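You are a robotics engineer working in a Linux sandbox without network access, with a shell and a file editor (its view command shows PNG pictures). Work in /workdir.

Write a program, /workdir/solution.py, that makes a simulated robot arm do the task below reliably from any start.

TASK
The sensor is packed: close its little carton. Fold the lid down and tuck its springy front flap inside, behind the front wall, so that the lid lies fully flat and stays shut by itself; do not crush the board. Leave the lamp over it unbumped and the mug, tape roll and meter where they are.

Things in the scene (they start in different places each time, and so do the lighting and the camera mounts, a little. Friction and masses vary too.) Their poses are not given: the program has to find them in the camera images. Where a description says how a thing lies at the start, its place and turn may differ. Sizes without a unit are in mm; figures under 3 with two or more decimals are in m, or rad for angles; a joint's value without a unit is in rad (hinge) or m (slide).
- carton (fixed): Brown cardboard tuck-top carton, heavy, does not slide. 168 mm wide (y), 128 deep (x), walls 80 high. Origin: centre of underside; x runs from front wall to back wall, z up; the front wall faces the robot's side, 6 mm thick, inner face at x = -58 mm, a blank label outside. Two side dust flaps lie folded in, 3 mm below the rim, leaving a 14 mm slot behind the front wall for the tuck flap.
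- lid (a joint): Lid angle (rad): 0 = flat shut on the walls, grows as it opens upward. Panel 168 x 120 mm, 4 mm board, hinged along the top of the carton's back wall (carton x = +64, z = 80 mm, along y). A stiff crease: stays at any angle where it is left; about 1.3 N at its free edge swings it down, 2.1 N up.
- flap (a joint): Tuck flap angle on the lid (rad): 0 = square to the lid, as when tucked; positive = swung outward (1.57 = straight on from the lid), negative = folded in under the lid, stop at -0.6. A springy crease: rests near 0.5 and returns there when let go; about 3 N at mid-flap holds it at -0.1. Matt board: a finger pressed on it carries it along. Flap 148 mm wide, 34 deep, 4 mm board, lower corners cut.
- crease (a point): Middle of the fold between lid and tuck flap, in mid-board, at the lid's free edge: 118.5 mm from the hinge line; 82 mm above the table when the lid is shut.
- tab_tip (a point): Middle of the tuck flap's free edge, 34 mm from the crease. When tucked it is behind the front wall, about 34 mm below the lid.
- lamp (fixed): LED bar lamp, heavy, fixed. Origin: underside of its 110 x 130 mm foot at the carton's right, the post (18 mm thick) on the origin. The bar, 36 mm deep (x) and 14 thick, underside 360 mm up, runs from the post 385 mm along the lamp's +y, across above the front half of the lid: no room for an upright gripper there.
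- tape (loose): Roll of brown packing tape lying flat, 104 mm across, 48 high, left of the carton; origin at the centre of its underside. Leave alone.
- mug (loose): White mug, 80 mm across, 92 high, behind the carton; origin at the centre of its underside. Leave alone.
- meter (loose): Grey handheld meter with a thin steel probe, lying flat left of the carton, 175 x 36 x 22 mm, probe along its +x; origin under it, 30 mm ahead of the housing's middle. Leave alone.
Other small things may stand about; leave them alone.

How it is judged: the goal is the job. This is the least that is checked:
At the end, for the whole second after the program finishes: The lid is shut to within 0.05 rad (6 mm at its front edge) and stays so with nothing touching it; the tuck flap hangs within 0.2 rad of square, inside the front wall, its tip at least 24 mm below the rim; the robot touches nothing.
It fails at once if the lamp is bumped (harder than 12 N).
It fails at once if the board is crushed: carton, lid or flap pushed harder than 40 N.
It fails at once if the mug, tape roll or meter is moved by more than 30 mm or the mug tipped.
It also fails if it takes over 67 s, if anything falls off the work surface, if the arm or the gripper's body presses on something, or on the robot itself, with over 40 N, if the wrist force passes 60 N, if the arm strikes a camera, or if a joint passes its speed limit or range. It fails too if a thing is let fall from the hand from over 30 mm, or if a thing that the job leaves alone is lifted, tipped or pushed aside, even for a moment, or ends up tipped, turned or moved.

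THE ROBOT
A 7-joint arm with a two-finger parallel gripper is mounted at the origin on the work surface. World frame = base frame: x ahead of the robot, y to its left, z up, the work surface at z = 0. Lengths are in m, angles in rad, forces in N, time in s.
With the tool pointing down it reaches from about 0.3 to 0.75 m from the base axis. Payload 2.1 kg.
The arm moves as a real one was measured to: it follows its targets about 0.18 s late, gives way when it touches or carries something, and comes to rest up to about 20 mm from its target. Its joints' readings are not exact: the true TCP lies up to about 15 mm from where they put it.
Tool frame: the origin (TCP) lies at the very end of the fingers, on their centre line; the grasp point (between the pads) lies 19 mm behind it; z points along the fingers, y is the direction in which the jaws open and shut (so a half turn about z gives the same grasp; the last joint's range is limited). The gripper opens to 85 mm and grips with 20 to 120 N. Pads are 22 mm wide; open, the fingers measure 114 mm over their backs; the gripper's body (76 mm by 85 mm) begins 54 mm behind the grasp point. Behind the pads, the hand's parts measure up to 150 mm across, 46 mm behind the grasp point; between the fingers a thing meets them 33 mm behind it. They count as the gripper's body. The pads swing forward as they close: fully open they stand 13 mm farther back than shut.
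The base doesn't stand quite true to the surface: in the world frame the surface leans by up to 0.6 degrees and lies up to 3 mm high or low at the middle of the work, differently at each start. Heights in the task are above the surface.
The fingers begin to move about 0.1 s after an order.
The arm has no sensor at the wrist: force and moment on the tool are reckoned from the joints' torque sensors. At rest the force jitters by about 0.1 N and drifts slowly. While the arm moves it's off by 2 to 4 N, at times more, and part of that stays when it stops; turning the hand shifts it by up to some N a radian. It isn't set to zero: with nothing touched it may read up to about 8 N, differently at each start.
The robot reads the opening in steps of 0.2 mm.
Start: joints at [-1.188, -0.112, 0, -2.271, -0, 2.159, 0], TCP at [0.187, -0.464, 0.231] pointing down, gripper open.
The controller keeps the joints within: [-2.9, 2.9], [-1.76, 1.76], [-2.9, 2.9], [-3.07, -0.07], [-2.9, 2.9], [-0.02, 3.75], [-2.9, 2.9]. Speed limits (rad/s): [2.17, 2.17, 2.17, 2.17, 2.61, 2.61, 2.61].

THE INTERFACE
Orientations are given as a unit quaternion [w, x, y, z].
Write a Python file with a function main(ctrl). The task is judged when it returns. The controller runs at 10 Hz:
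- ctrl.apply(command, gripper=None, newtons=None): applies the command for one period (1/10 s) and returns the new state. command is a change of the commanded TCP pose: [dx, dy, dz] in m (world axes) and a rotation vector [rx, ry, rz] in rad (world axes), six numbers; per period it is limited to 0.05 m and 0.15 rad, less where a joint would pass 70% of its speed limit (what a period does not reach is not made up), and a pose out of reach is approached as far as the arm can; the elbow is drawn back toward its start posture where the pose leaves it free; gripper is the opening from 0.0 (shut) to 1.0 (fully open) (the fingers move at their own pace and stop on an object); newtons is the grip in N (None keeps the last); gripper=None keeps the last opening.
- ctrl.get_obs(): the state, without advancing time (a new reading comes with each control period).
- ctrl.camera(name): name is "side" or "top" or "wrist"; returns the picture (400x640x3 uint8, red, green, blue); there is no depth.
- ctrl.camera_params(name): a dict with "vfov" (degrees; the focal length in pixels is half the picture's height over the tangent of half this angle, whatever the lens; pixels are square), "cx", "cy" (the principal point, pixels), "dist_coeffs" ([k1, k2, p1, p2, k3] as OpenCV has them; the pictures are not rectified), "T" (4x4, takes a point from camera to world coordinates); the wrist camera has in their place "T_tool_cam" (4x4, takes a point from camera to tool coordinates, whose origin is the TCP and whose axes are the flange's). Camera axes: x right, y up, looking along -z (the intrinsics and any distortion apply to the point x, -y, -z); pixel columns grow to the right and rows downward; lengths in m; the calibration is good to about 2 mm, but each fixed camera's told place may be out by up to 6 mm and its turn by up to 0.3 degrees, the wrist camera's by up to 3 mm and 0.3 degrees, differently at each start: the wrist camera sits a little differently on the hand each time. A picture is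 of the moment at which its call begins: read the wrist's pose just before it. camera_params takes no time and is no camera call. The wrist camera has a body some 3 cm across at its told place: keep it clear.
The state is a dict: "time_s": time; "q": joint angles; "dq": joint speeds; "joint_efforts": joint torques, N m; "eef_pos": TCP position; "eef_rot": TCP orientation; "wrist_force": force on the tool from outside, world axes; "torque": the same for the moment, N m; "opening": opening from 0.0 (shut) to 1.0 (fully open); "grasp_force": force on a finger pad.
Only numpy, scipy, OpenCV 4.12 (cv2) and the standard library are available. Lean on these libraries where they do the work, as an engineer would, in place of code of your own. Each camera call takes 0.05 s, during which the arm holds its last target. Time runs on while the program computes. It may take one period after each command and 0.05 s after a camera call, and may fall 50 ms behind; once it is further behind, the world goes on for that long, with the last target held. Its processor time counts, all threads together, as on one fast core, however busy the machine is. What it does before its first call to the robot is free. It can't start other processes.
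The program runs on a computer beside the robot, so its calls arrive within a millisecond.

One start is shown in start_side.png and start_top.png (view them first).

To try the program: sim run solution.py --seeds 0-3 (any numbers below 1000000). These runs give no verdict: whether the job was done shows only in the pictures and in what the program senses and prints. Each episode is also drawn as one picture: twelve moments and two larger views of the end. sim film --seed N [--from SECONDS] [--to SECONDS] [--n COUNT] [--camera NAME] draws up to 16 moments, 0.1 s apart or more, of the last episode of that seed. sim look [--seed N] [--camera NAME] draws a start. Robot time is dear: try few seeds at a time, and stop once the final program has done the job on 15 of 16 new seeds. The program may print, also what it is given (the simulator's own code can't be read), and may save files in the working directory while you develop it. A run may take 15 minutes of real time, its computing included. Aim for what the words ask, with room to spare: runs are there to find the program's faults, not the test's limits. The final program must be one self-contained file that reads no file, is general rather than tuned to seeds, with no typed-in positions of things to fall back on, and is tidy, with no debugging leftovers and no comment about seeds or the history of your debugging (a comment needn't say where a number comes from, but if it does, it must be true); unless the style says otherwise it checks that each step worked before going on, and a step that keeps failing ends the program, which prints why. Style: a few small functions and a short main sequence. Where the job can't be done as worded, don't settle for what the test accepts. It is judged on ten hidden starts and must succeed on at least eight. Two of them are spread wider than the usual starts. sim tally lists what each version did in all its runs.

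View /workdir/start_side.png

View /workdir/start_top.png

```bash
cd /workdir; ls -la; sim --help; sim run --help; sim look --help; sim film --help; nproc; python3 -V
```

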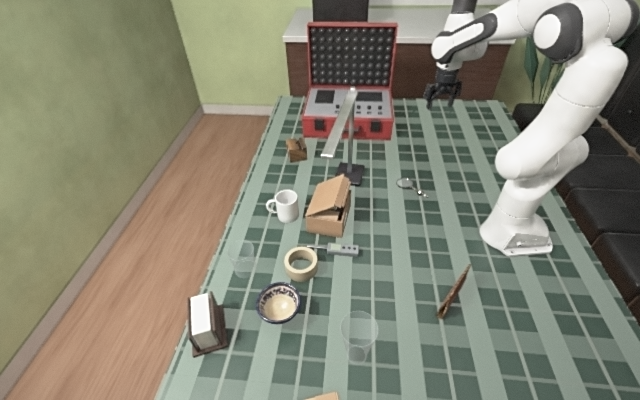

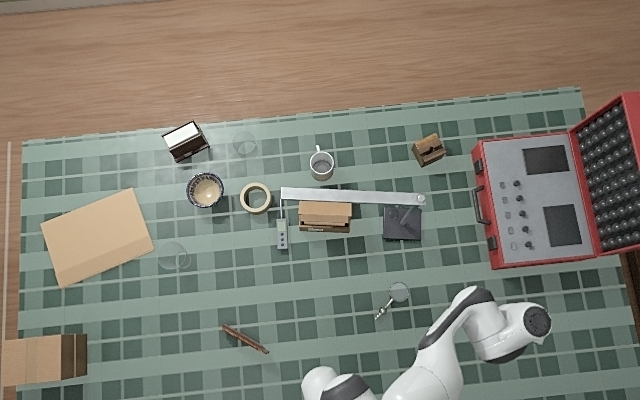

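```text
total 696
drwxr-xr-x  3 agent agent   4096 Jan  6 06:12 .
drwxr-xr-x 23 root  root    4096 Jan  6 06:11 ..
drwxr-xr-x  2 agent agent   4096 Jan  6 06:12 pics
-rw-r--r--  1 agent agent 347687 Jan  1  1970 start_side.png
-rw-r--r--  1 agent agent 348546 Jan  1  1970 start_top.png
usage: sim [-h] {run,look,film,tally} ...

positional arguments:
  {run,look,film,tally}

options:
  -h, --help            show this help message and exit
usage: sim run [-h] [--seeds SEEDS] [--film] program

positional arguments:
  program

options:
  -h, --help     show this help message and exit
  --seeds SEEDS
  --film
usage: sim look [-h] [--seed SEED] [--camera CAMERA]

options:
  -h, --help       show this help message and exit
  --seed SEED
  --camera CAMERA
usage: sim film [-h] [--seed SEED] [--from START] [--to STOP] [--n N]
                [--camera CAMERA]

options:
  -h, --help       show this help message and exit
  --seed SEED
  --from START
  --to STOP
  --n N
  --camera CAMERA
4
Python 3.13.15
```

```bash
cd /workdir; for s in 1 2 3 4 5 6; do sim look --seed $s; done; ls pics; python3 -c "import cv2,scipy,matplotlib;print('ok')"; pip list 2>/dev/null
```

```text
picture: /workdir/pics/look_1.png
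picture: /workdir/pics/look_2.png
picture: /workdir/pics/look_3.png
picture: /workdir/pics/look_4.png
picture: /workdir/pics/look_5.png
picture: /workdir/pics/look_6.png
look_1.png
look_2.png
look_3.png
look_4.png
look_5.png
look_6.png
Traceback (most recent call last):
  File "<string>", line 1, in <module>
    import cv2,scipy,matplotlib;print('ok')
    ^^^^^^^^^^^^^^^^^^^^^^^^^^^
ModuleNotFoundError: No module named 'matplotlib'
```

```bash
cd /workdir; python3 -c "
import cv2,numpy as np
ims=[cv2.imread(f'pics/look_{i}.png') for i in range(1,7)]
print(ims[0].shape)
cv2.imwrite('m.png',np.vstack([np.hstack(ims[i:i+2]) for i in (0,2,4)]))"
```

View /workdir/m.png

```text
(400, 640, 3)
```

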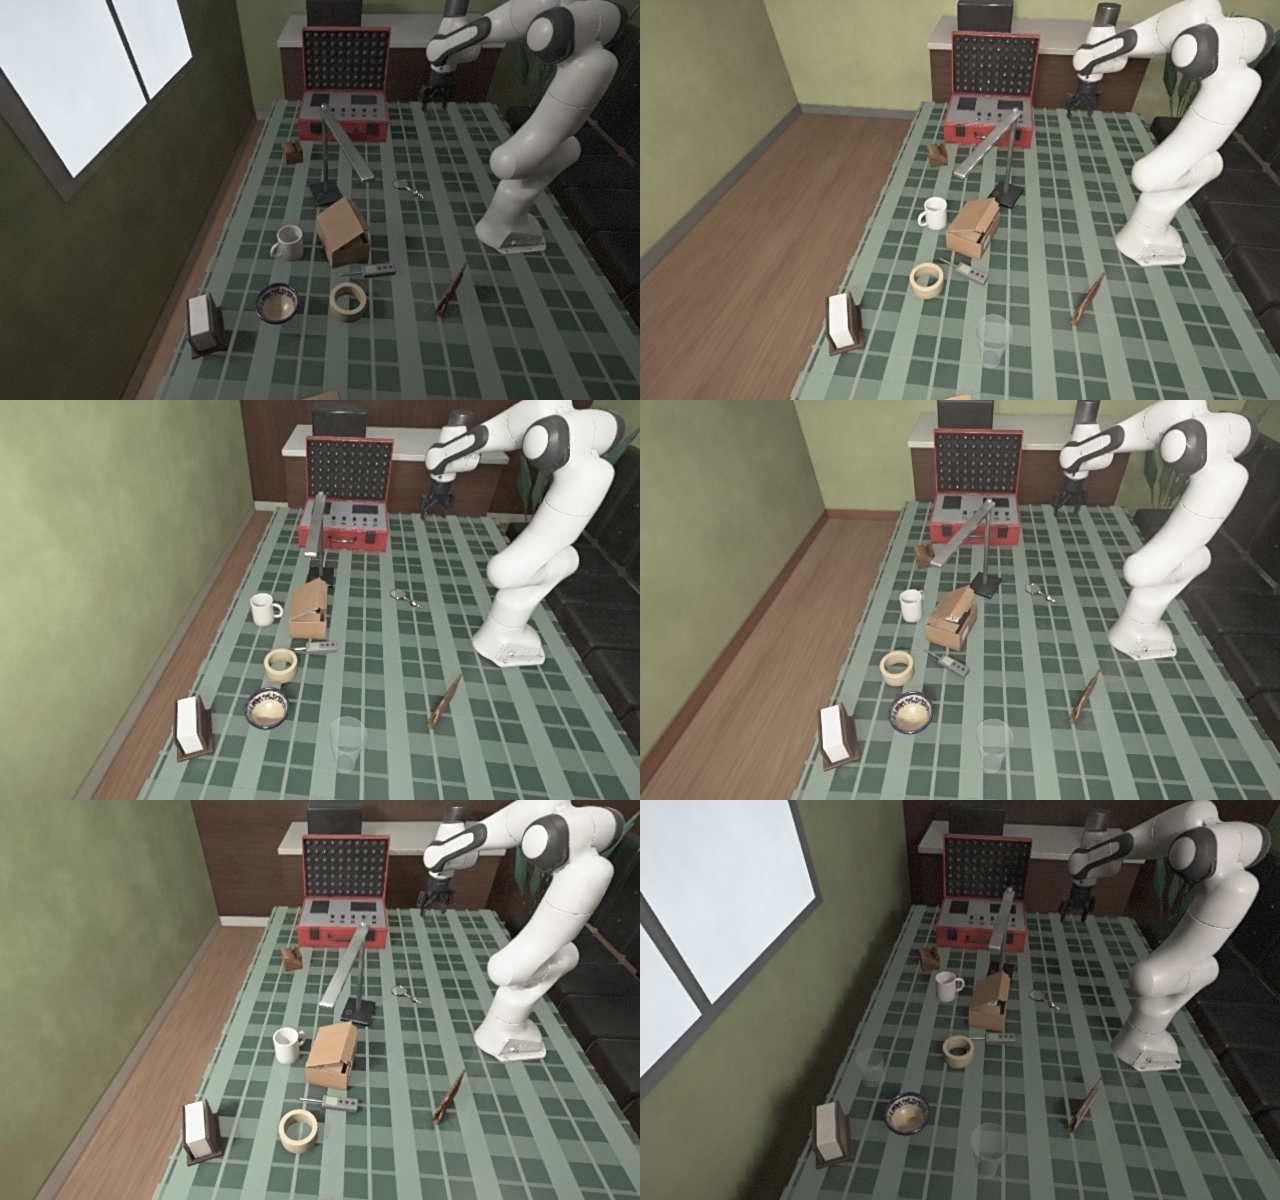

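```bash
cd /workdir; mkdir -p d; cat > probe.py <<'E'
import numpy as np, cv2, pickle, os, glob
def main(ctrl):
    n=len(glob.glob('/workdir/d/p*.pkl'))
    D={}
    for c in ('side','top','wrist'):
        D[c]=(ctrl.camera(c),ctrl.camera_params(c))
        if n==0: print(c,D[c][1])
    D['obs']=ctrl.get_obs()
    if n==0: print(D['obs'])
    pickle.dump(D,open(f'/workdir/d/p{n}.pkl','wb'))
E
sim run probe.py --seeds 0; ls d pics
```

```text
seed 0: ran (1.45 s)
  peaks (forces smoothed over 0.04 s; joint_speed as a share of its limit): {'wrist_N': 0.05, 'joint_speed': 0.0}
  printed:
    side {'vfov': 60.335701609983644, 'cx': 323.4785712657931, 'cy': 200.24946205596208, 'dist_coeffs': array([0.01948358, 0.        , 0.        , 0.        , 0.        ]), 'T': array([[-0.99444271,  0.08127271, -0.06692116,  0.53016935],
           [-0.10414162, -0.66619988,  0.73846614,  0.8403417 ],
           [ 0.01543427,  0.74133155,  0.67096149,  0.90229417],
           [ 0.        ,  0.        ,  0.        ,  1.        ]])}
    top {'vfov': 40.91872160409819, 'cx': 322.5415009926105, 'cy': 201.57608379073864, 'dist_coeffs': array([0.01539426, 0.        , 0.        , 0.        , 0.        ]), 'T': array([[-0.01875012,  0.97558773, -0.21880819,  0.22943717],
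           [-0.99979359, -0.02000747, -0.00353182, -0.03089074],
           [-0.00782339,  0.2186968 ,  0.9757615 ,  1.80484624],
           [ 0.        ,  0.        ,  0.        ,  1.        ]])}
    wrist {'vfov': 51.78547622556634, 'cx': 319.0637793988938, 'cy': 206.98234948006578, 'dist_coeffs': array([-0.10346365,  0.        ,  0.        ,  0.        ,  0.        ]), 'T_tool_cam': array([[-1.33933655e-04, -9.59116659e-01, -2.83010984e-01,
            -7.18947761e-02],
           [-9.99999706e-01,  3.42168244e-04, -6.86353742e-04,
            -4.45055151e-03],
           [ 7.55130679e-04,  2.83010808e-01, -9.59116423e-01,
            -1.42993958e-01],
           [ 0.00000000e+00,  0.00000000e+00,  0.00000000e+00,
             1.00000000e+00]])}
    {'time_s': 0.15, 'q': array([-1.18801318e+00, -1.11824849e-01,  2.08323506e-05, -2.27371770e+00,
           -1.16672609e-05,  2.15924222e+00,  2.77466813e-05]), 'dq': array([-0.00060729, -0.00010598,  0.0005403 , -0.00017661,  0.00103937,
            0.00097333, -0.00049055]), 'joint_efforts': array([-1.28658808e+00, -2.79429788e+01, -1.40626572e+00,  2.45151356e+01,
            2.92955668e-01,  3.07219937e+00, -5.14487223e-03]), 'eef_pos': array([ 0.18631091, -0.46269806,  0.23011021]), 'eef_rot': array([-7.36754913e-04,  8.28704022e-01, -5.59685526e-01, -1.10168068e-03]), 'wrist_force': array([ 1.79340874,  1.83545686, -2.88974794]), 'torque': array([ 0.27092391, -0.18272373,  0.06421044]), 'grasp_force': 0.0, 'opening': 0.9988992974238876}
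1 run
d:
p0.pkl

pics:
look_1.png
look_2.png
look_3.png
look_4.png
look_5.png
look_6.png
```

```bash
cd /workdir; for s in 1 2 3 4 5 6 7 8 9; do sim run probe.py --seeds $s >/dev/null; done; python3 -c "
import cv2,numpy as np,pickle
rows=[]
for i in range(10):
    D=pickle.load(open(f'd/p{i}.pkl','rb'))
    a=D['side'][0][130:290,240:420];b=D['top'][0][130:290,230:440]
    rows.append(cv2.resize(np.hstack([a,b]),None,fx=2,fy=2,interpolation=cv2.INTER_CUBIC))
cv2.imwrite('m.png',np.vstack([np.hstack(rows[i:i+2]) for i in range(0,10,2)])[...,::-1])
cv2.imwrite('w.png',D['wrist'][0][...,::-1])"
```

View /workdir/m.png

View /workdir/w.png

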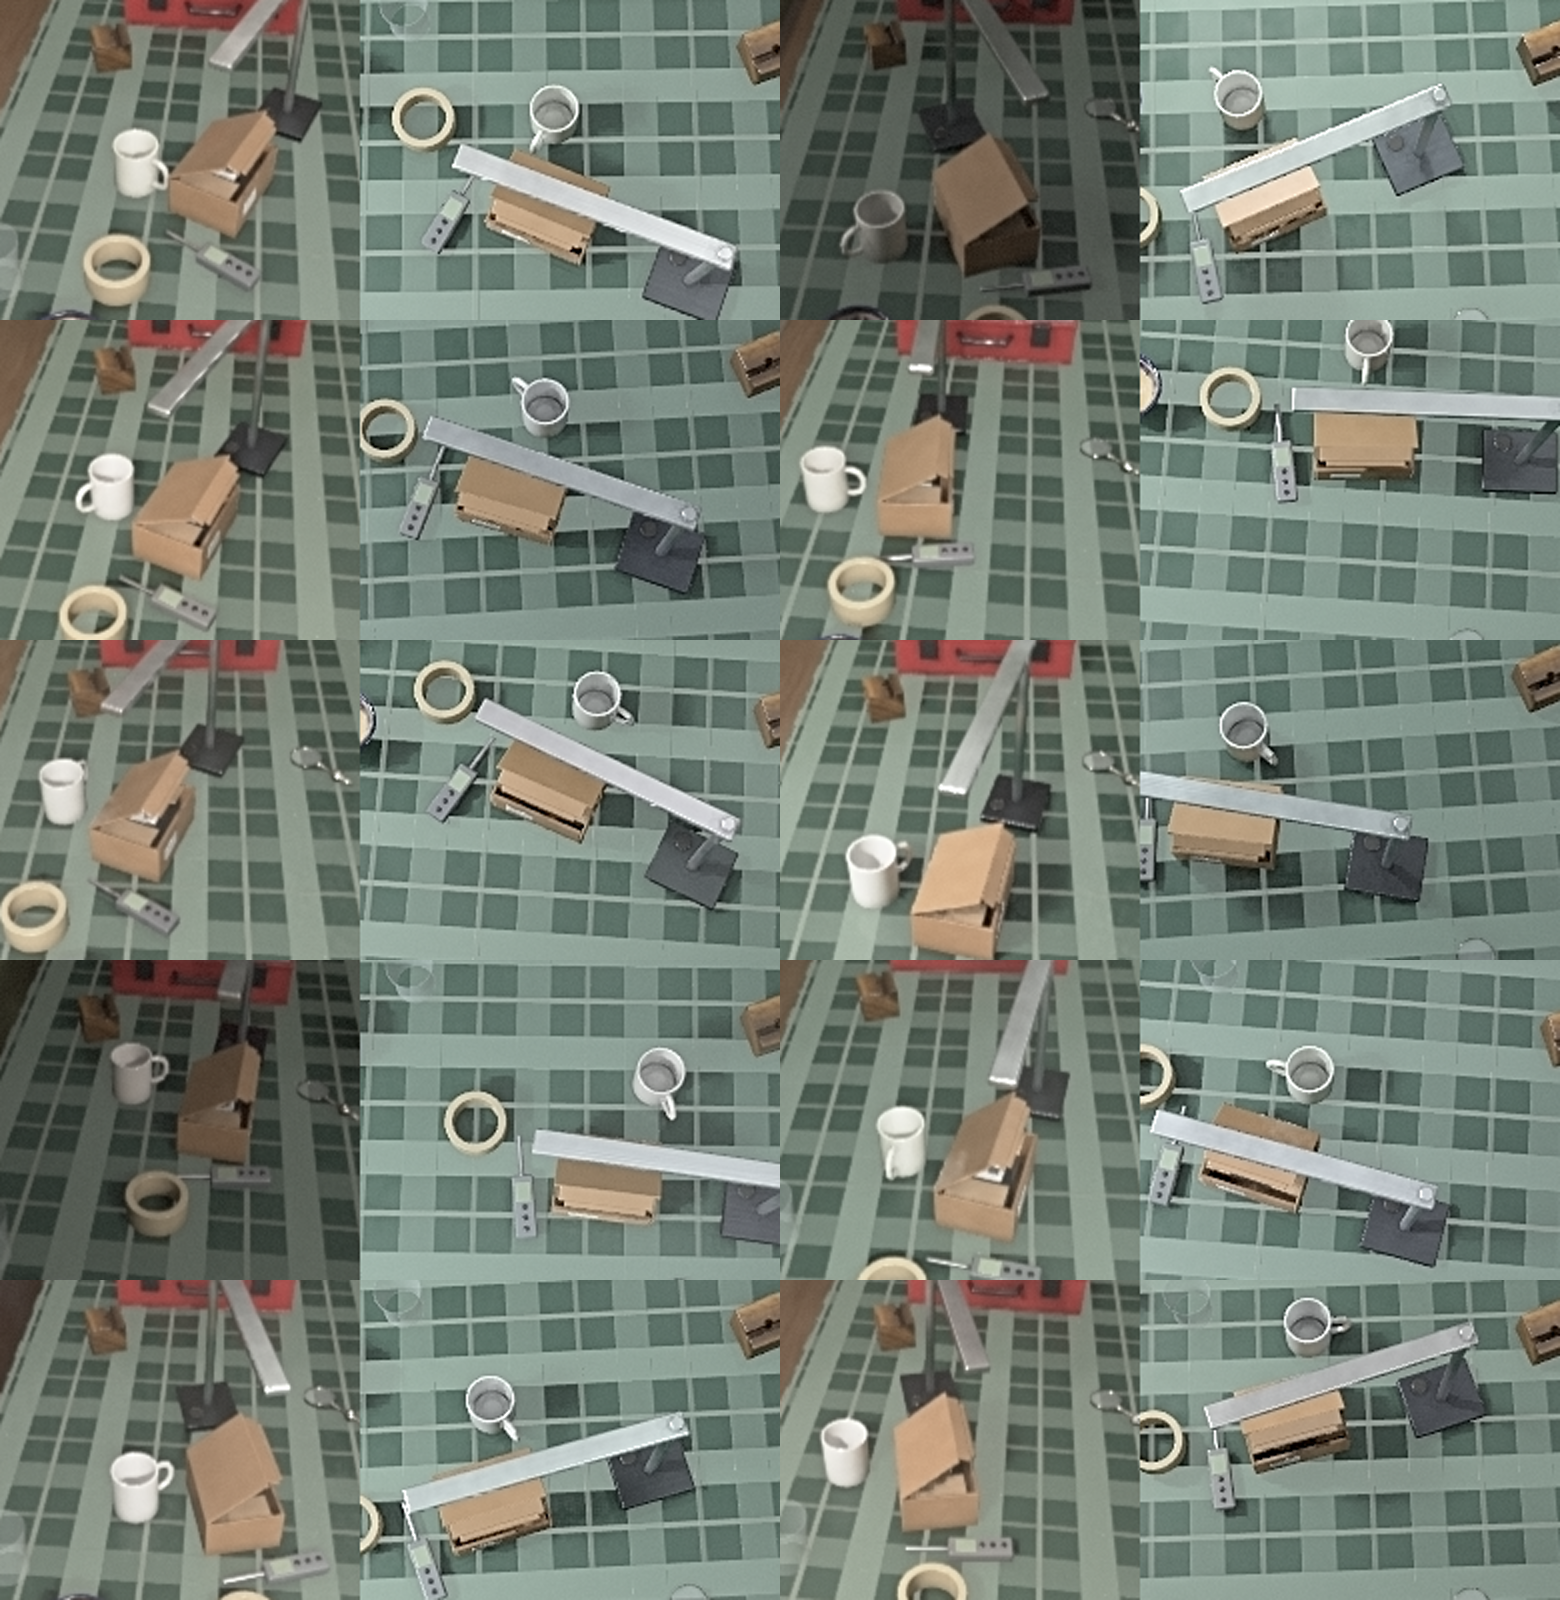

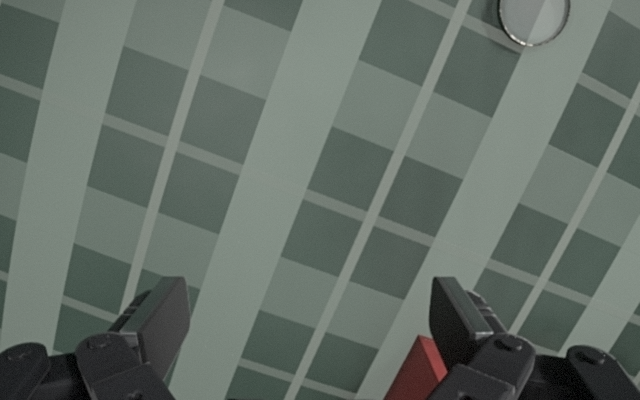

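```bash
cd /workdir; cat > vis.py <<'E'
import itertools
import cv2, numpy as np
from scipy.optimize import minimize, least_squares
from scipy.spatial.transform import Rotation as Rot
cv2.setNumThreads(1)
HINGE=np.array([.064,0,.080])
def rot_y(a):
    c,s=np.cos(a),np.sin(a); return np.array([[c,0,s],[0,1,0],[-s,0,c]])
def rot_z(a):
    c,s=np.cos(a),np.sin(a); return np.array([[c,-s,0],[s,c,0],[0,0,1]])
def on_lid(p,lid): return HINGE+np.asarray(p)@rot_y(lid).T
def on_flap(p,lid,flap): return on_lid([-.1185,0,.002]+np.asarray(p)@rot_y(flap).T,lid)
def box(*r): return np.array(list(itertools.product(*r)))
BODY=box((-.064,.064),(-.084,.084),(0,.08))
LID=box((-.12,0),(-.084,.084),(0,.004))
FLAP=box((-.002,.002),(-.074,.074),(-.034,0))
class View:
    def __init__(s,img,par,T=None):
        s.img=img; s.T=par['T'] if T is None else T
        s.f=200/np.tan(np.radians(par['vfov'])/2); s.c=np.array([par['cx'],par['cy']]); s.k=par['dist_coeffs']
        s.K=np.array([[s.f,0,s.c[0]],[0,s.f,s.c[1]],[0,0,1]])
    def project(s,P):
        q=(P-s.T[:3,3])@s.T[:3,:3]*[1,-1,-1]
        u=q[:,:2]/q[:,2:]; r2=(u*u).sum(1,keepdims=True)
        return s.c+s.f*u*(1+s.k[0]*r2)
    def hit(s,px,z):
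        u=cv2.undistortPoints(np.float64([[px]]),s.K,s.k)[0,0]
        d=s.T[:3,:3]@[u[0],-u[1],-1]
        return s.T[:3,3]+d*(z-s.T[2,3])/d[2]
def board_map(img):
    r,g,b=cv2.GaussianBlur(img.astype(np.float32),(0,0),.7).transpose(2,0,1)
    s=r+g+b+15
    red,yel=(r-g)/s,(g-b)/s
    return red,yel
def vote(img):
    red,yel=board_map(img)
    brown=(red>.035)&(yel>.02)&(red<.16)&(red<2.5*yel)
    return np.where(brown,1,np.where(red<-.015,-1,-.25)).astype(np.float32)
def parts(x,y,yaw,lid):
    return [p@rot_z(yaw).T+[x,y,0] for p in (BODY,on_lid(LID,lid),on_flap(FLAP,lid,.5))]
def score(p,views):
    t=0
    for v,w in views:
        px=v.project(np.vstack(parts(*p)))
        lo=np.clip(px.min(0)-2,0,[638,398]).astype(int); hi=np.clip(px.max(0)+3,lo+1,[640,400]).astype(int)
        m=np.zeros((hi-lo)[::-1],np.uint8)
        for q in np.int32((px-lo)*16).reshape(3,8,2):
            cv2.fillConvexPoly(m,cv2.convexHull(q),255,cv2.LINE_AA,4)
        t+=(w[lo[1]:hi[1],lo[0]:hi[0]]*m).sum()/255
    return -t
def coarse(top,side):
    views=[(v,vote(v.img)) for v in (top,side)]
    n,_,st,cen=cv2.connectedComponentsWithStats(np.uint8(views[0][1]>0))
    c=[]
    for i in range(1,n):
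        if st[i,4]<150: continue
        x,y,_=top.hit(cen[i],.09)
        if not(.3<np.hypot(x,y)<.85 and abs(y)<x): continue
        c+=[(x+dx,y,yaw,.6) for dx in (0,.025) for yaw in (-.5,0,.5)]
    c.sort(key=lambda p:score(p,views))
    R=[minimize(score,p,(views,),method='Nelder-Mead',options=dict(initial_simplex=np.vstack([p,p+np.diag([.02,.02,.2,.2])]),xatol=2e-3,fatol=3)) for p in c[:4]]
    return min(R,key=lambda r:r.fun),R
E
cat > t1.py <<'E'
from vis import *
import pickle,time
rows=[]
for i in range(10):
    D=pickle.load(open(f'd/p{i}.pkl','rb'))
    top,side=View(*D['top']),View(*D['side'])
    t=time.time();r,R=coarse(top,side);print(i,r.x.round(3),[int(q.fun) for q in R],round(time.time()-t,2))
    o=[]
    for v in (side,top):
        im=cv2.resize(v.img,None,fx=3,fy=3,interpolation=cv2.INTER_CUBIC)
        for p in parts(*r.x):
            cv2.polylines(im,[cv2.convexHull(np.int32(v.project(p)*3+1))],True,(0,0,255),1)
        c=v.project(np.array([[r.x[0],r.x[1],.08]]))[0].astype(int)*3
        o.append(im[c[1]-140:c[1]+140,c[0]-140:c[0]+140])
    rows.append(np.hstack(o))
cv2.imwrite('m.png',np.vstack([np.hstack(rows[i:i+2]) for i in range(0,10,2)])[...,::-1])
E
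python3 t1.py
```

View /workdir/m.png

```text
0 [ 0.513 -0.028 -0.398  0.561] [-2958, -2959, -2958, -2957] 0.29
1 [0.537 0.091 0.345 0.682] [-2452, -2450, -2119, -2451] 0.27
2 [ 0.583  0.036 -0.34   0.505] [-3253, -3252, -3252, -3252] 0.22
3 [ 0.652 -0.06   0.058  0.572] [-2953, -2953, -2952, -2953] 0.25
4 [ 0.625 -0.015 -0.337  0.624] [-3227, -3227, -3228, -3227] 0.24
5 [ 0.56   0.146 -0.16   0.459] [-3035, -3033, -3034, -3035] 0.3
6 [ 0.501 -0.131 -0.114  0.676] [-2645, -2645, -2645, -2644] 0.23
7 [ 0.519  0.101 -0.226  0.729] [-2903, -2908, -2906, -2909] 0.28
8 [0.492 0.062 0.236 0.727] [-3033, -3032, -3033, -3032] 0.22
9 [0.638 0.043 0.22  0.696] [-3138, -3135, -3134, -3136] 0.22
```

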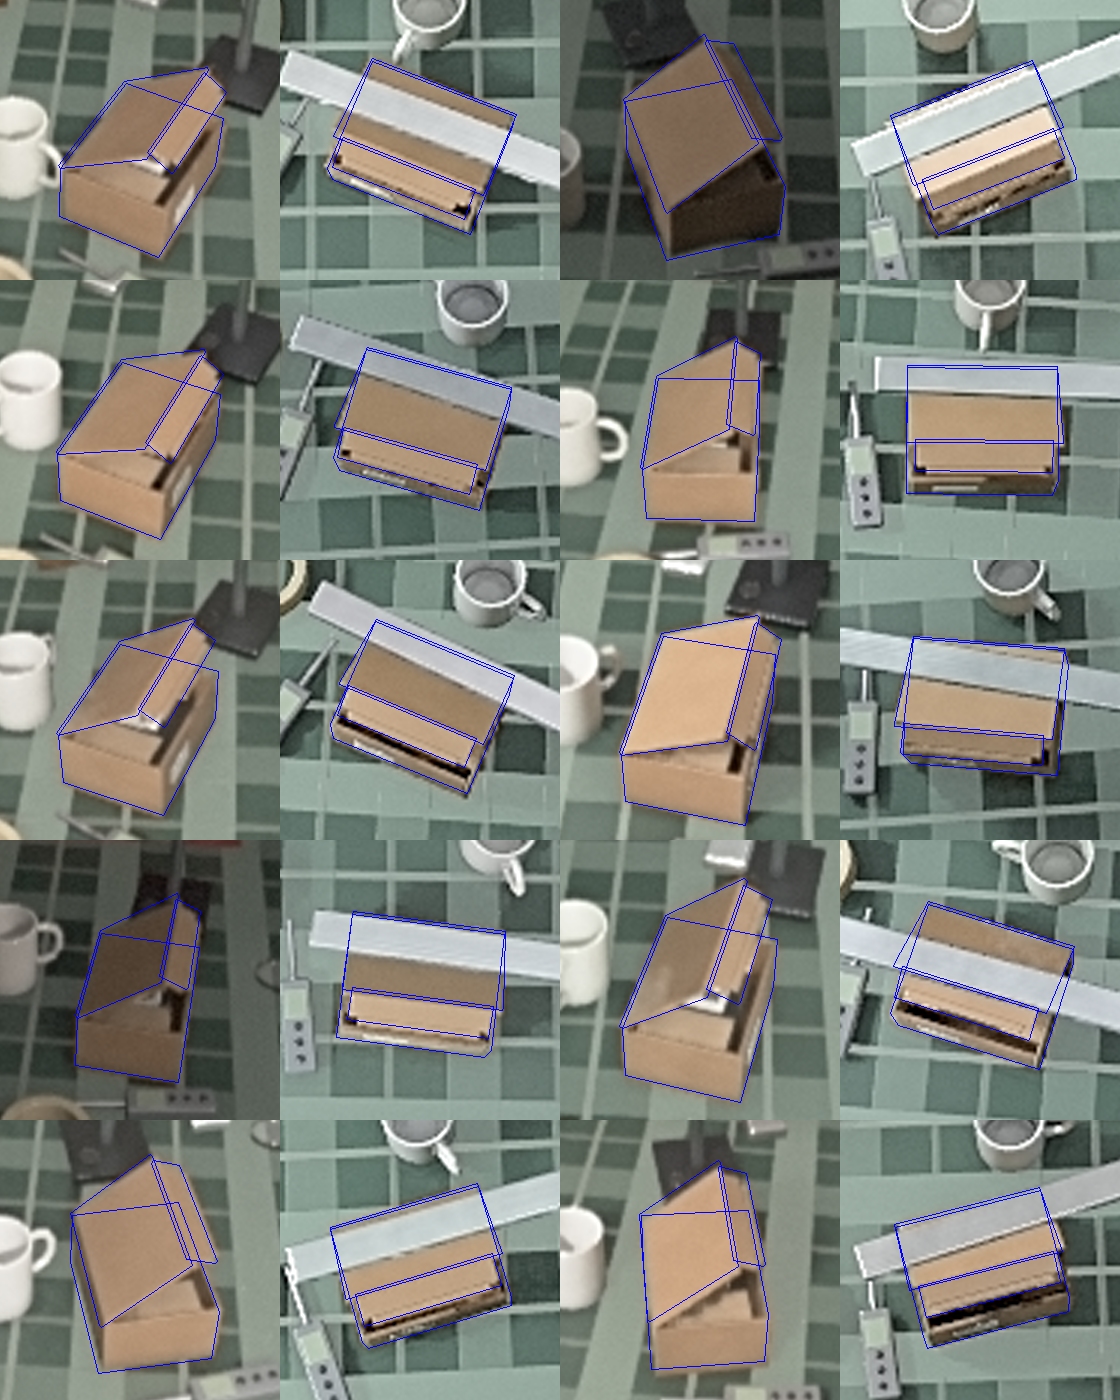

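```bash
cd /workdir; cat > kin.py <<'E'
from vis import *
DH=[(0,.333,0),(0,0,-np.pi/2),(0,.316,np.pi/2),(.0825,0,np.pi/2),(-.0825,.384,-np.pi/2),(0,0,np.pi/2),(.088,0,np.pi/2)]
def fk(q,L=.107):
    T=np.eye(4);o=[]
    for (a,d,al),t in zip(DH,q):
        ca,sa,c,s=np.cos(al),np.sin(al),np.cos(t),np.sin(t)
        T=T@np.array([[c,-s,0,a],[s*ca,c*ca,-sa,-d*sa],[s*sa,c*sa,ca,d*ca],[0,0,0,1]]);o.append(T)
    T=T.copy();T[:3,3]+=T[:3,2]*L
    return T,o
q0=np.array([-1.188,-0.112,0,-2.271,0,2.159,0])
if __name__=='__main__':
    T,_=fk(q0);print(T.round(3));L=.107+T[2,3]-.231;print(L)
    for x,y,yaw in [(.45,0,0),(.49,.06,.24),(.49,0,.45),(.5,.15,-.45),(.45,.15,-.55),(.7,0,.4)]:
      for pitch in (.45,.55,.7):
       for loc in ([-.06,0,.095],[-.11,0,.17]):
        R=rot_z(yaw)@rot_y(-pitch)@np.diag([1,-1,-1]);p=np.array([x,y,0])+rot_z(yaw)@loc
        def f(q):
            T,_=fk(q,L);return np.r_[T[:3,3]-p,Rot.from_matrix(T[:3,:3]@R.T).as_rotvec(),1e-3*(q-q0)*[0,1,1,1,1,1,1]]
        r=least_squares(f,q0*[0,1,1,1,1,1,1]);print(x,y,yaw,pitch,r.x.round(2),fk(r.x)[1][5][:3,3].round(2))
E
python3 kin.py
```

```text
[[ 0.374 -0.928 -0.     0.187]
 [-0.928 -0.374  0.    -0.464]
 [-0.     0.    -1.     0.405]
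 [ 0.     0.     0.     1.   ]]
0.28080664540820066
0.45 0 0 0.45 [-0.   -0.22  0.   -3.11 -0.    3.33  0.  ] [ 0.19 -0.    0.31]
0.45 0 0 0.45 [ 0.   -0.88 -0.   -3.24 -0.    2.81  0.  ] [ 0.14 -0.    0.38]
0.45 0 0 0.55 [-0.   -0.15  0.   -3.16 -0.    3.56  0.  ] [ 0.17 -0.    0.29]
0.45 0 0 0.55 [-0.   -0.93  0.   -3.32  0.    2.94 -0.  ] [0.12 0.   0.36]
0.45 0 0 0.7 [-0.    0.06  0.   -3.19  0.    3.95 -0.  ] [0.14 0.   0.25]
0.45 0 0 0.7 [-0.   -0.91 -0.   -3.43 -0.    3.22  0.  ] [ 0.09 -0.    0.33]
0.49 0.06 0.24 0.45 [ 0.67 -0.13 -0.66 -2.97 -0.16  3.3  -0.08] [0.23 0.01 0.31]
0.49 0.06 0.24 0.45 [ 0.18 -0.62 -0.17 -3.1  -0.02  2.92 -0.2 ] [0.18 0.   0.39]
0.49 0.06 0.24 0.55 [-0.   -0.04 -0.08 -3.   -0.46  3.52  0.15] [ 0.22 -0.02  0.29]
0.49 0.06 0.24 0.55 [ 0.21 -0.64 -0.23 -3.17 -0.05  3.09 -0.21] [ 0.16 -0.    0.36]
0.49 0.06 0.24 0.7 [-0.13  0.11  0.07 -3.05 -0.29  3.86 -0.02] [ 0.19 -0.01  0.25]
0.49 0.06 0.24 0.7 [ 0.25 -0.57 -0.37 -3.26 -0.15  3.39 -0.2 ] [ 0.14 -0.01  0.33]
0.49 0 0.45 0.45 [ 1.02 -0.31 -1.28 -2.91 -0.08  3.16 -0.67] [ 0.25 -0.06  0.32]
0.49 0 0.45 0.45 [ 0.23 -0.61 -0.58 -3.   -0.04  2.81 -0.72] [ 0.2  -0.07  0.39]
0.49 0 0.45 0.55 [ 1.13 -0.38 -1.47 -2.96 -0.16  3.3  -0.7 ] [ 0.23 -0.06  0.3 ]
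0.49 0 0.45 0.55 [ 0.3  -0.67 -0.73 -3.06 -0.09  2.92 -0.77] [ 0.18 -0.08  0.38]
0.49 0 0.45 0.7 [ 1.26 -0.53 -1.71 -3.01 -0.18  3.49 -0.85] [ 0.2  -0.06  0.27]
0.49 0 0.45 0.7 [ 0.39 -0.74 -0.98 -3.13 -0.18  3.07 -0.84] [ 0.16 -0.09  0.35]
0.5 0.15 -0.45 0.45 [-1.04 -0.48  1.68 -2.69  0.34  2.93  0.83] [0.26 0.19 0.32]
0.5 0.15 -0.45 0.45 [-0.31 -0.48  0.98 -2.75 -0.01  2.68  1.11] [0.23 0.2  0.41]
0.5 0.15 -0.45 0.55 [-1.01 -0.58  1.73 -2.72  0.37  3.01  0.89] [0.24 0.2  0.31]
0.5 0.15 -0.45 0.55 [-0.41 -0.6   1.16 -2.78  0.1   2.74  1.1 ] [0.2  0.21 0.39]
0.5 0.15 -0.45 0.7 [-0.98 -0.73  1.81 -2.76  0.42  3.1   0.99] [0.22 0.2  0.28]
0.5 0.15 -0.45 0.7 [-0.46 -0.77  1.34 -2.82  0.21  2.81  1.13] [0.18 0.22 0.36]
0.45 0.15 -0.55 0.45 [-0.78 -0.52  1.53 -2.77  0.3   2.85  1.04] [0.22 0.2  0.33]
0.45 0.15 -0.55 0.45 [-0.17 -0.57  0.96 -2.79  0.05  2.57  1.25] [0.19 0.21 0.41]
0.45 0.15 -0.55 0.55 [-0.77 -0.63  1.61 -2.79  0.37  2.89  1.08] [0.2  0.21 0.31]
0.45 0.15 -0.55 0.55 [-0.24 -0.67  1.12 -2.81  0.11  2.6   1.27] [0.17 0.22 0.4 ]
0.45 0.15 -0.55 0.7 [-0.75 -0.8   1.73 -2.8   0.44  2.93  1.16] [0.18 0.22 0.29]
0.45 0.15 -0.55 0.7 [-0.3  -0.82  1.3  -2.83  0.18  2.63  1.32] [0.14 0.24 0.37]
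0.7 0 0.4 0.45 [-0.73  0.43  0.64 -2.25 -0.06  2.98 -0.53] [ 0.45 -0.06  0.31]
0.7 0 0.4 0.45 [-0.28  0.08  0.19 -2.35  0.58  2.78 -1.  ] [ 0.42 -0.04  0.4 ]
0.7 0 0.4 0.55 [-0.9   0.5   0.76 -2.3  -0.25  3.12 -0.43] [ 0.43 -0.07  0.29]
0.7 0 0.4 0.55 [-0.27  0.08  0.19 -2.38  0.89  2.85 -1.29] [ 0.41 -0.03  0.4 ]
0.7 0 0.4 0.7 [-0.98  0.59  0.77 -2.35 -0.49  3.33 -0.31] [ 0.41 -0.09  0.26]
0.7 0 0.4 0.7 [-0.14  0.08  0.07 -2.38  1.43  2.85 -1.79] [ 0.41 -0.03  0.4 ]
```

```bash
cd /workdir; cat > t2.py <<'E'
from vis import *
import pickle,time
rows=[]
for i in range(10):
    D=pickle.load(open(f'd/p{i}.pkl','rb'))
    top,side=View(*D['top']),View(*D['side'])
    x,y,yaw,l=coarse(top,side)[0].x
    X,Y=np.meshgrid(np.arange(100,-120,-1.),np.arange(220,-330,-1.),indexing='ij')
    P=np.c_[X.ravel()/1e3,Y.ravel()/1e3,0*X.ravel()+.374]@rot_z(yaw).T+[x,y,0]
    px=top.project(P).reshape(*X.shape,2).astype(np.float32)
    im=cv2.remap(top.img,px,None,cv2.INTER_CUBIC)
    im[100,::3]=(255,0,0);im[164,::3]=(255,0,0);im[::3,220]=(255,0,0)
    rows.append(im)
a=np.vstack([np.hstack(rows[i:i+2]) for i in range(0,10,2)])
cv2.imwrite('m.png',a[...,::-1])
cv2.imwrite('w.png',np.hstack([cv2.resize(D['side'][0][0:130,390:520],None,fx=5,fy=5,interpolation=2),cv2.resize(D['top'][0][260:390,440:570],None,fx=5,fy=5,interpolation=2)])[...,::-1])
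E
python3 t2.py
```

View /workdir/m.png

View /workdir/w.png

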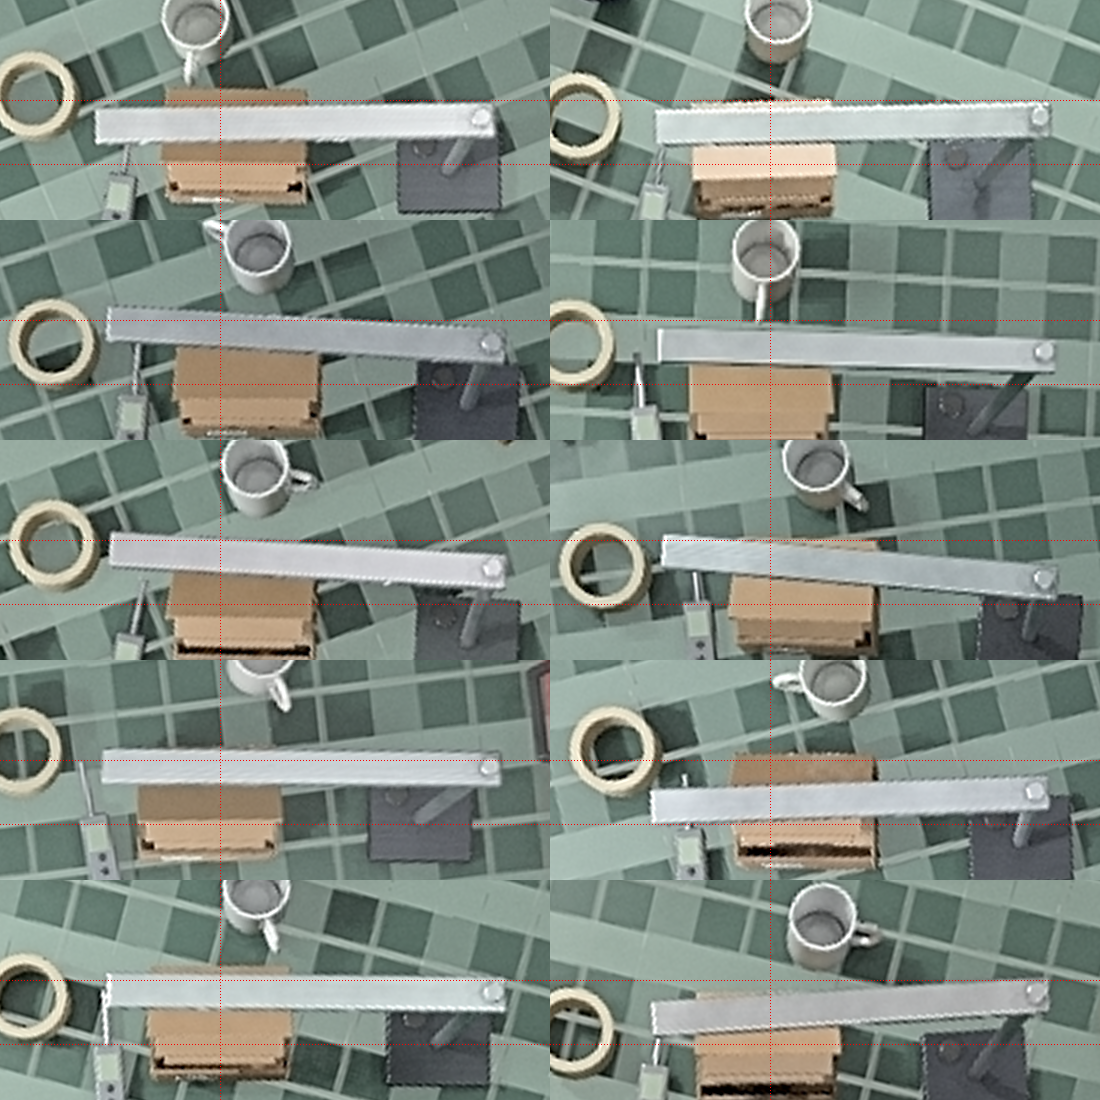

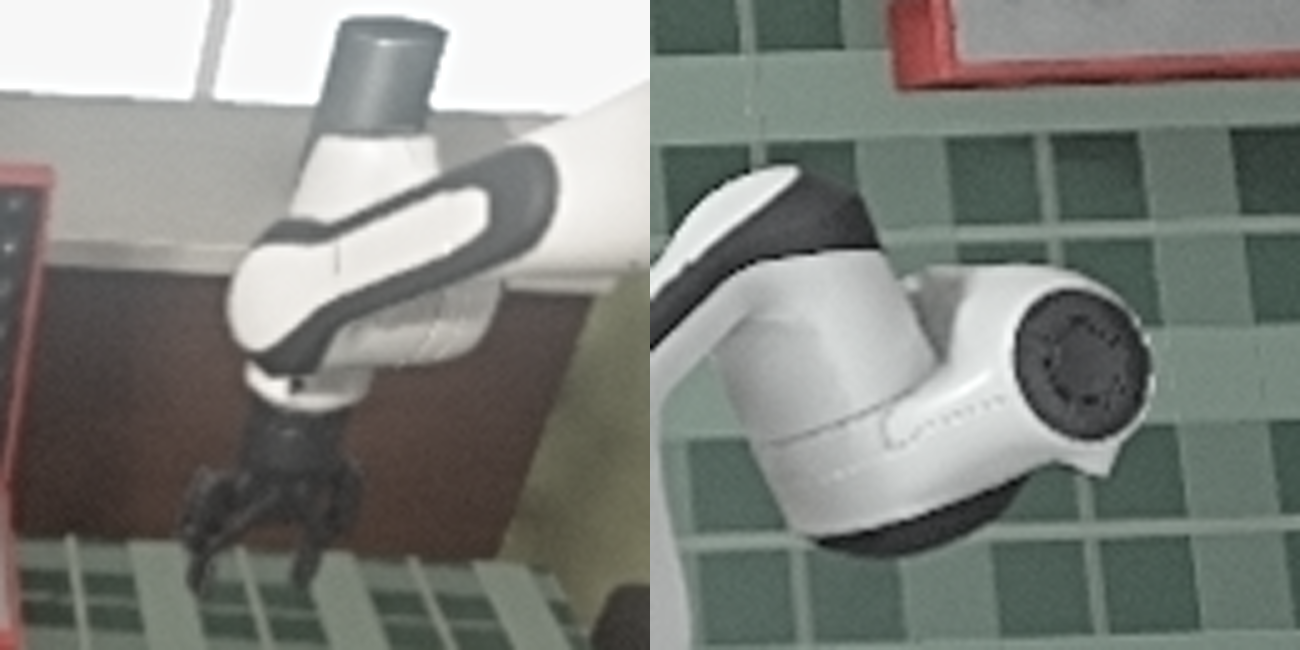

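```bash
cd /workdir; cat > t3.py <<'E'
from vis import *
def rot_x(a): return Rot.from_rotvec([a,0,0]).as_matrix()
S=np.array([[0,0,-z,.047] for z in np.arange(.1,.35,.02)]+[[.05,.05,-.195,.033],[.03,.03,-.2,.04],[0,.035,-.07,.025],[0,-.035,-.07,.025]])
def tool(p,r): return rot_x(-r)@rot_y(-p)@np.diag([1,-1,-1])
def margins(c,bx,R,tcps):
    ml=me=9
    for t in tcps:
        P=t+S[:,:3]@R.T
        d=np.maximum(abs(P-[bx,-.075,.367])-[.018,.2,.007],0)
        ml=min(ml,(np.linalg.norm(d,axis=1)-S[:,3]).min())
        Rw=rot_z(c[2]);A=Rw@(t-.281*R[:,2])+[c[0],c[1],-.333];z=Rw@R[:,2]
        par=A@z;me=min(me,np.hypot(np.sqrt(A@A-par**2)-.088,par))
    return ml,me
for c in [(.57,0,0),(.52,0,0),(.49,0,0),(.49,.06,.24),(.46,0,0),(.46,.1,-.4)]:
  for bx in (-.03,-.05):
    for name,pts in [('lid%.1f'%l,[on_lid([-.112,0,.025],l),on_lid([-.112,0,.005],.4)]) for l in (.6,.75,.9)]+[('flap',[np.array([-.095,0,.125]),np.array([-.05,0,.125]),np.array([-.07,0,.085])])]:
        best=[]
        for p in np.arange(.3,1.1 if name!='flap' else .6,.05):
            for r in np.arange(-.9,.91,.1):
                ml,me=margins(c,bx,tool(p,r),[t+[0,.04*r,0] for t in pts])
                best.append((min(ml,me-.2,.035)-.005*abs(r)-.001*p,p,r,ml,me))
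        print(c,bx,name,np.round(max(best)[1:],3))
E
python3 t3.py
```

```text
(0.57, 0, 0) -0.03 lid0.6 [ 0.8   -0.     0.042  0.279]
(0.57, 0, 0) -0.03 lid0.8 [ 0.85  -0.     0.036  0.277]
(0.57, 0, 0) -0.03 lid0.9 [ 0.95  -0.     0.038  0.277]
(0.57, 0, 0) -0.03 flap [ 0.55  -0.     0.042  0.254]
(0.57, 0, 0) -0.05 lid0.6 [ 0.9   -0.     0.044  0.276]
(0.57, 0, 0) -0.05 lid0.8 [ 0.95  -0.     0.037  0.277]
(0.57, 0, 0) -0.05 lid0.9 [ 1.05  -0.     0.039  0.283]
(0.57, 0, 0) -0.05 flap [ 0.55  -0.2    0.037  0.257]
(0.52, 0, 0) -0.03 lid0.6 [ 1.    -0.     0.081  0.236]
(0.52, 0, 0) -0.03 lid0.8 [ 1.    -0.     0.065  0.236]
(0.52, 0, 0) -0.03 lid0.9 [ 1.    -0.     0.048  0.236]
(0.52, 0, 0) -0.03 flap [ 0.4   -0.3    0.035  0.244]
(0.52, 0, 0) -0.05 lid0.6 [ 1.    -0.     0.064  0.236]
(0.52, 0, 0) -0.05 lid0.8 [ 1.    -0.     0.047  0.236]
(0.52, 0, 0) -0.05 lid0.9 [ 1.05  -0.     0.039  0.241]
(0.52, 0, 0) -0.05 flap [ 0.45  -0.4    0.041  0.24 ]
(0.49, 0, 0) -0.03 lid0.6 [ 0.6   -0.6    0.043  0.251]
(0.49, 0, 0) -0.03 lid0.8 [ 0.65  -0.6    0.035  0.241]
(0.49, 0, 0) -0.03 lid0.9 [ 0.7   -0.7    0.038  0.241]
(0.49, 0, 0) -0.03 flap [ 0.35  -0.4    0.037  0.236]
(0.49, 0, 0) -0.05 lid0.6 [ 0.65  -0.6    0.04   0.241]
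(0.49, 0, 0) -0.05 lid0.8 [ 0.65  -0.7    0.035  0.251]
(0.49, 0, 0) -0.05 lid0.9 [ 0.7   -0.8    0.037  0.252]
(0.49, 0, 0) -0.05 flap [ 0.4   -0.6    0.044  0.245]
(0.49, 0.06, 0.24) -0.03 lid0.6 [ 0.7   -0.4    0.039  0.238]
(0.49, 0.06, 0.24) -0.03 lid0.8 [ 0.75  -0.5    0.04   0.239]
(0.49, 0.06, 0.24) -0.03 lid0.9 [ 0.75  -0.6    0.035  0.25 ]
(0.49, 0.06, 0.24) -0.03 flap [ 0.4   -0.3    0.035  0.236]
(0.49, 0.06, 0.24) -0.05 lid0.6 [ 0.7   -0.5    0.037  0.247]
(0.49, 0.06, 0.24) -0.05 lid0.8 [ 0.75 -0.6   0.04  0.25]
(0.49, 0.06, 0.24) -0.05 lid0.9 [ 0.85  -0.6    0.042  0.235]
(0.49, 0.06, 0.24) -0.05 flap [ 0.45  -0.4    0.041  0.237]
(0.46, 0, 0) -0.03 lid0.6 [ 0.5   -0.7    0.039  0.257]
(0.46, 0, 0) -0.03 lid0.8 [ 0.55  -0.8    0.04   0.258]
(0.46, 0, 0) -0.03 lid0.9 [ 0.65  -0.8    0.041  0.236]
(0.46, 0, 0) -0.03 flap [ 0.3   -0.6    0.037  0.245]
(0.46, 0, 0) -0.05 lid0.6 [ 0.55  -0.8    0.043  0.258]
(0.46, 0, 0) -0.05 lid0.8 [ 0.6   -0.8    0.035  0.247]
(0.46, 0, 0) -0.05 lid0.9 [ 0.65  -0.9    0.038  0.249]
(0.46, 0, 0) -0.05 flap [ 0.35  -0.7    0.038  0.246]
(0.46, 0.1, -0.4) -0.03 lid0.6 [0.8   0.1   0.041 0.246]
(0.46, 0.1, -0.4) -0.03 lid0.8 [0.85  0.1   0.035 0.242]
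(0.46, 0.1, -0.4) -0.03 lid0.9 [0.95  0.1   0.037 0.236]
(0.46, 0.1, -0.4) -0.03 flap [0.55  0.1   0.039 0.245]
(0.46, 0.1, -0.4) -0.05 lid0.6 [0.9   0.1   0.042 0.239]
(0.46, 0.1, -0.4) -0.05 lid0.8 [0.95  0.1   0.035 0.236]
(0.46, 0.1, -0.4) -0.05 lid0.9 [1.05  0.2   0.036 0.248]
(0.46, 0.1, -0.4) -0.05 flap [0.55  0.7   0.036 0.394]
```

```bash
cd /workdir; sed -i 's/def tool(p,r): return \(.*\)/def tool(p,r,s): return \1@rot_z(s)/; s/tool(p,r),/tool(p,r,0 if name=="flap" else .9),/; s/np.arange(.3,1.1 if/np.arange(.3,.76 if/; s/-.001\*p/-.02*p/' t3.py; python3 t3.py
```

```text
(0.57, 0, 0) -0.03 lid0.6 [ 0.6   -0.     0.036  0.302]
(0.57, 0, 0) -0.03 lid0.8 [ 0.7   -0.     0.037  0.288]
(0.57, 0, 0) -0.03 lid0.9 [ 0.6   -0.9    0.042  0.352]
(0.57, 0, 0) -0.03 flap [ 0.35  -0.4    0.037  0.312]
(0.57, 0, 0) -0.05 lid0.6 [ 0.7   -0.     0.038  0.288]
(0.57, 0, 0) -0.05 lid0.8 [ 0.55  -0.9    0.035  0.363]
(0.57, 0, 0) -0.05 lid0.9 [ 0.65  -0.9    0.038  0.341]
(0.57, 0, 0) -0.05 flap [0.3   0.9   0.047 0.377]
(0.52, 0, 0) -0.03 lid0.6 [ 0.6   -0.     0.036  0.253]
(0.52, 0, 0) -0.03 lid0.8 [ 0.7   -0.     0.037  0.239]
(0.52, 0, 0) -0.03 lid0.9 [ 0.6   -0.9    0.042  0.309]
(0.52, 0, 0) -0.03 flap [ 0.35  -0.4    0.037  0.264]
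(0.52, 0, 0) -0.05 lid0.6 [ 0.7   -0.     0.038  0.239]
(0.52, 0, 0) -0.05 lid0.8 [ 0.55  -0.9    0.035  0.32 ]
(0.52, 0, 0) -0.05 lid0.9 [ 0.65  -0.9    0.038  0.298]
(0.52, 0, 0) -0.05 flap [0.3   0.9   0.047 0.336]
(0.49, 0, 0) -0.03 lid0.6 [ 0.4   -0.9    0.035  0.333]
(0.49, 0, 0) -0.03 lid0.8 [ 0.5   -0.9    0.04   0.308]
(0.49, 0, 0) -0.03 lid0.9 [ 0.6   -0.9    0.042  0.284]
(0.49, 0, 0) -0.03 flap [ 0.35  -0.4    0.037  0.236]
(0.49, 0, 0) -0.05 lid0.6 [ 0.5   -0.9    0.042  0.308]
(0.49, 0, 0) -0.05 lid0.8 [ 0.55  -0.9    0.035  0.296]
(0.49, 0, 0) -0.05 lid0.9 [ 0.65  -0.9    0.038  0.273]
(0.49, 0, 0) -0.05 flap [0.3   0.9   0.047 0.313]
(0.49, 0.06, 0.24) -0.03 lid0.6 [ 0.4   -0.9    0.035  0.369]
(0.49, 0.06, 0.24) -0.03 lid0.8 [ 0.5   -0.9    0.04   0.344]
(0.49, 0.06, 0.24) -0.03 lid0.9 [ 0.6   -0.9    0.042  0.32 ]
(0.49, 0.06, 0.24) -0.03 flap [ 0.35  -0.4    0.037  0.261]
(0.49, 0.06, 0.24) -0.05 lid0.6 [ 0.5   -0.9    0.042  0.344]
(0.49, 0.06, 0.24) -0.05 lid0.8 [ 0.55  -0.9    0.035  0.332]
(0.49, 0.06, 0.24) -0.05 lid0.9 [ 0.65  -0.9    0.038  0.309]
(0.49, 0.06, 0.24) -0.05 flap [0.3   0.9   0.047 0.279]
(0.46, 0, 0) -0.03 lid0.6 [ 0.4   -0.9    0.035  0.309]
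(0.46, 0, 0) -0.03 lid0.8 [ 0.5   -0.9    0.04   0.284]
(0.46, 0, 0) -0.03 lid0.9 [ 0.6   -0.9    0.042  0.26 ]
(0.46, 0, 0) -0.03 flap [ 0.3   -0.6    0.037  0.245]
(0.46, 0, 0) -0.05 lid0.6 [ 0.5   -0.9    0.042  0.284]
(0.46, 0, 0) -0.05 lid0.8 [ 0.55  -0.9    0.035  0.272]
(0.46, 0, 0) -0.05 lid0.9 [ 0.65  -0.9    0.038  0.249]
(0.46, 0, 0) -0.05 flap [0.3   0.9   0.047 0.291]
(0.46, 0.1, -0.4) -0.03 lid0.6 [ 0.6   -0.     0.036  0.248]
(0.46, 0.1, -0.4) -0.03 lid0.8 [ 0.7   -0.     0.037  0.236]
(0.46, 0.1, -0.4) -0.03 lid0.9 [0.7   0.6   0.036 0.362]
(0.46, 0.1, -0.4) -0.03 flap [0.3   0.9   0.048 0.487]
(0.46, 0.1, -0.4) -0.05 lid0.6 [ 0.7   -0.     0.038  0.236]
(0.46, 0.1, -0.4) -0.05 lid0.8 [0.7   0.6   0.036 0.362]
(0.46, 0.1, -0.4) -0.05 lid0.9 [0.75  0.9   0.035 0.415]
(0.46, 0.1, -0.4) -0.05 flap [0.3   0.9   0.047 0.487]
```

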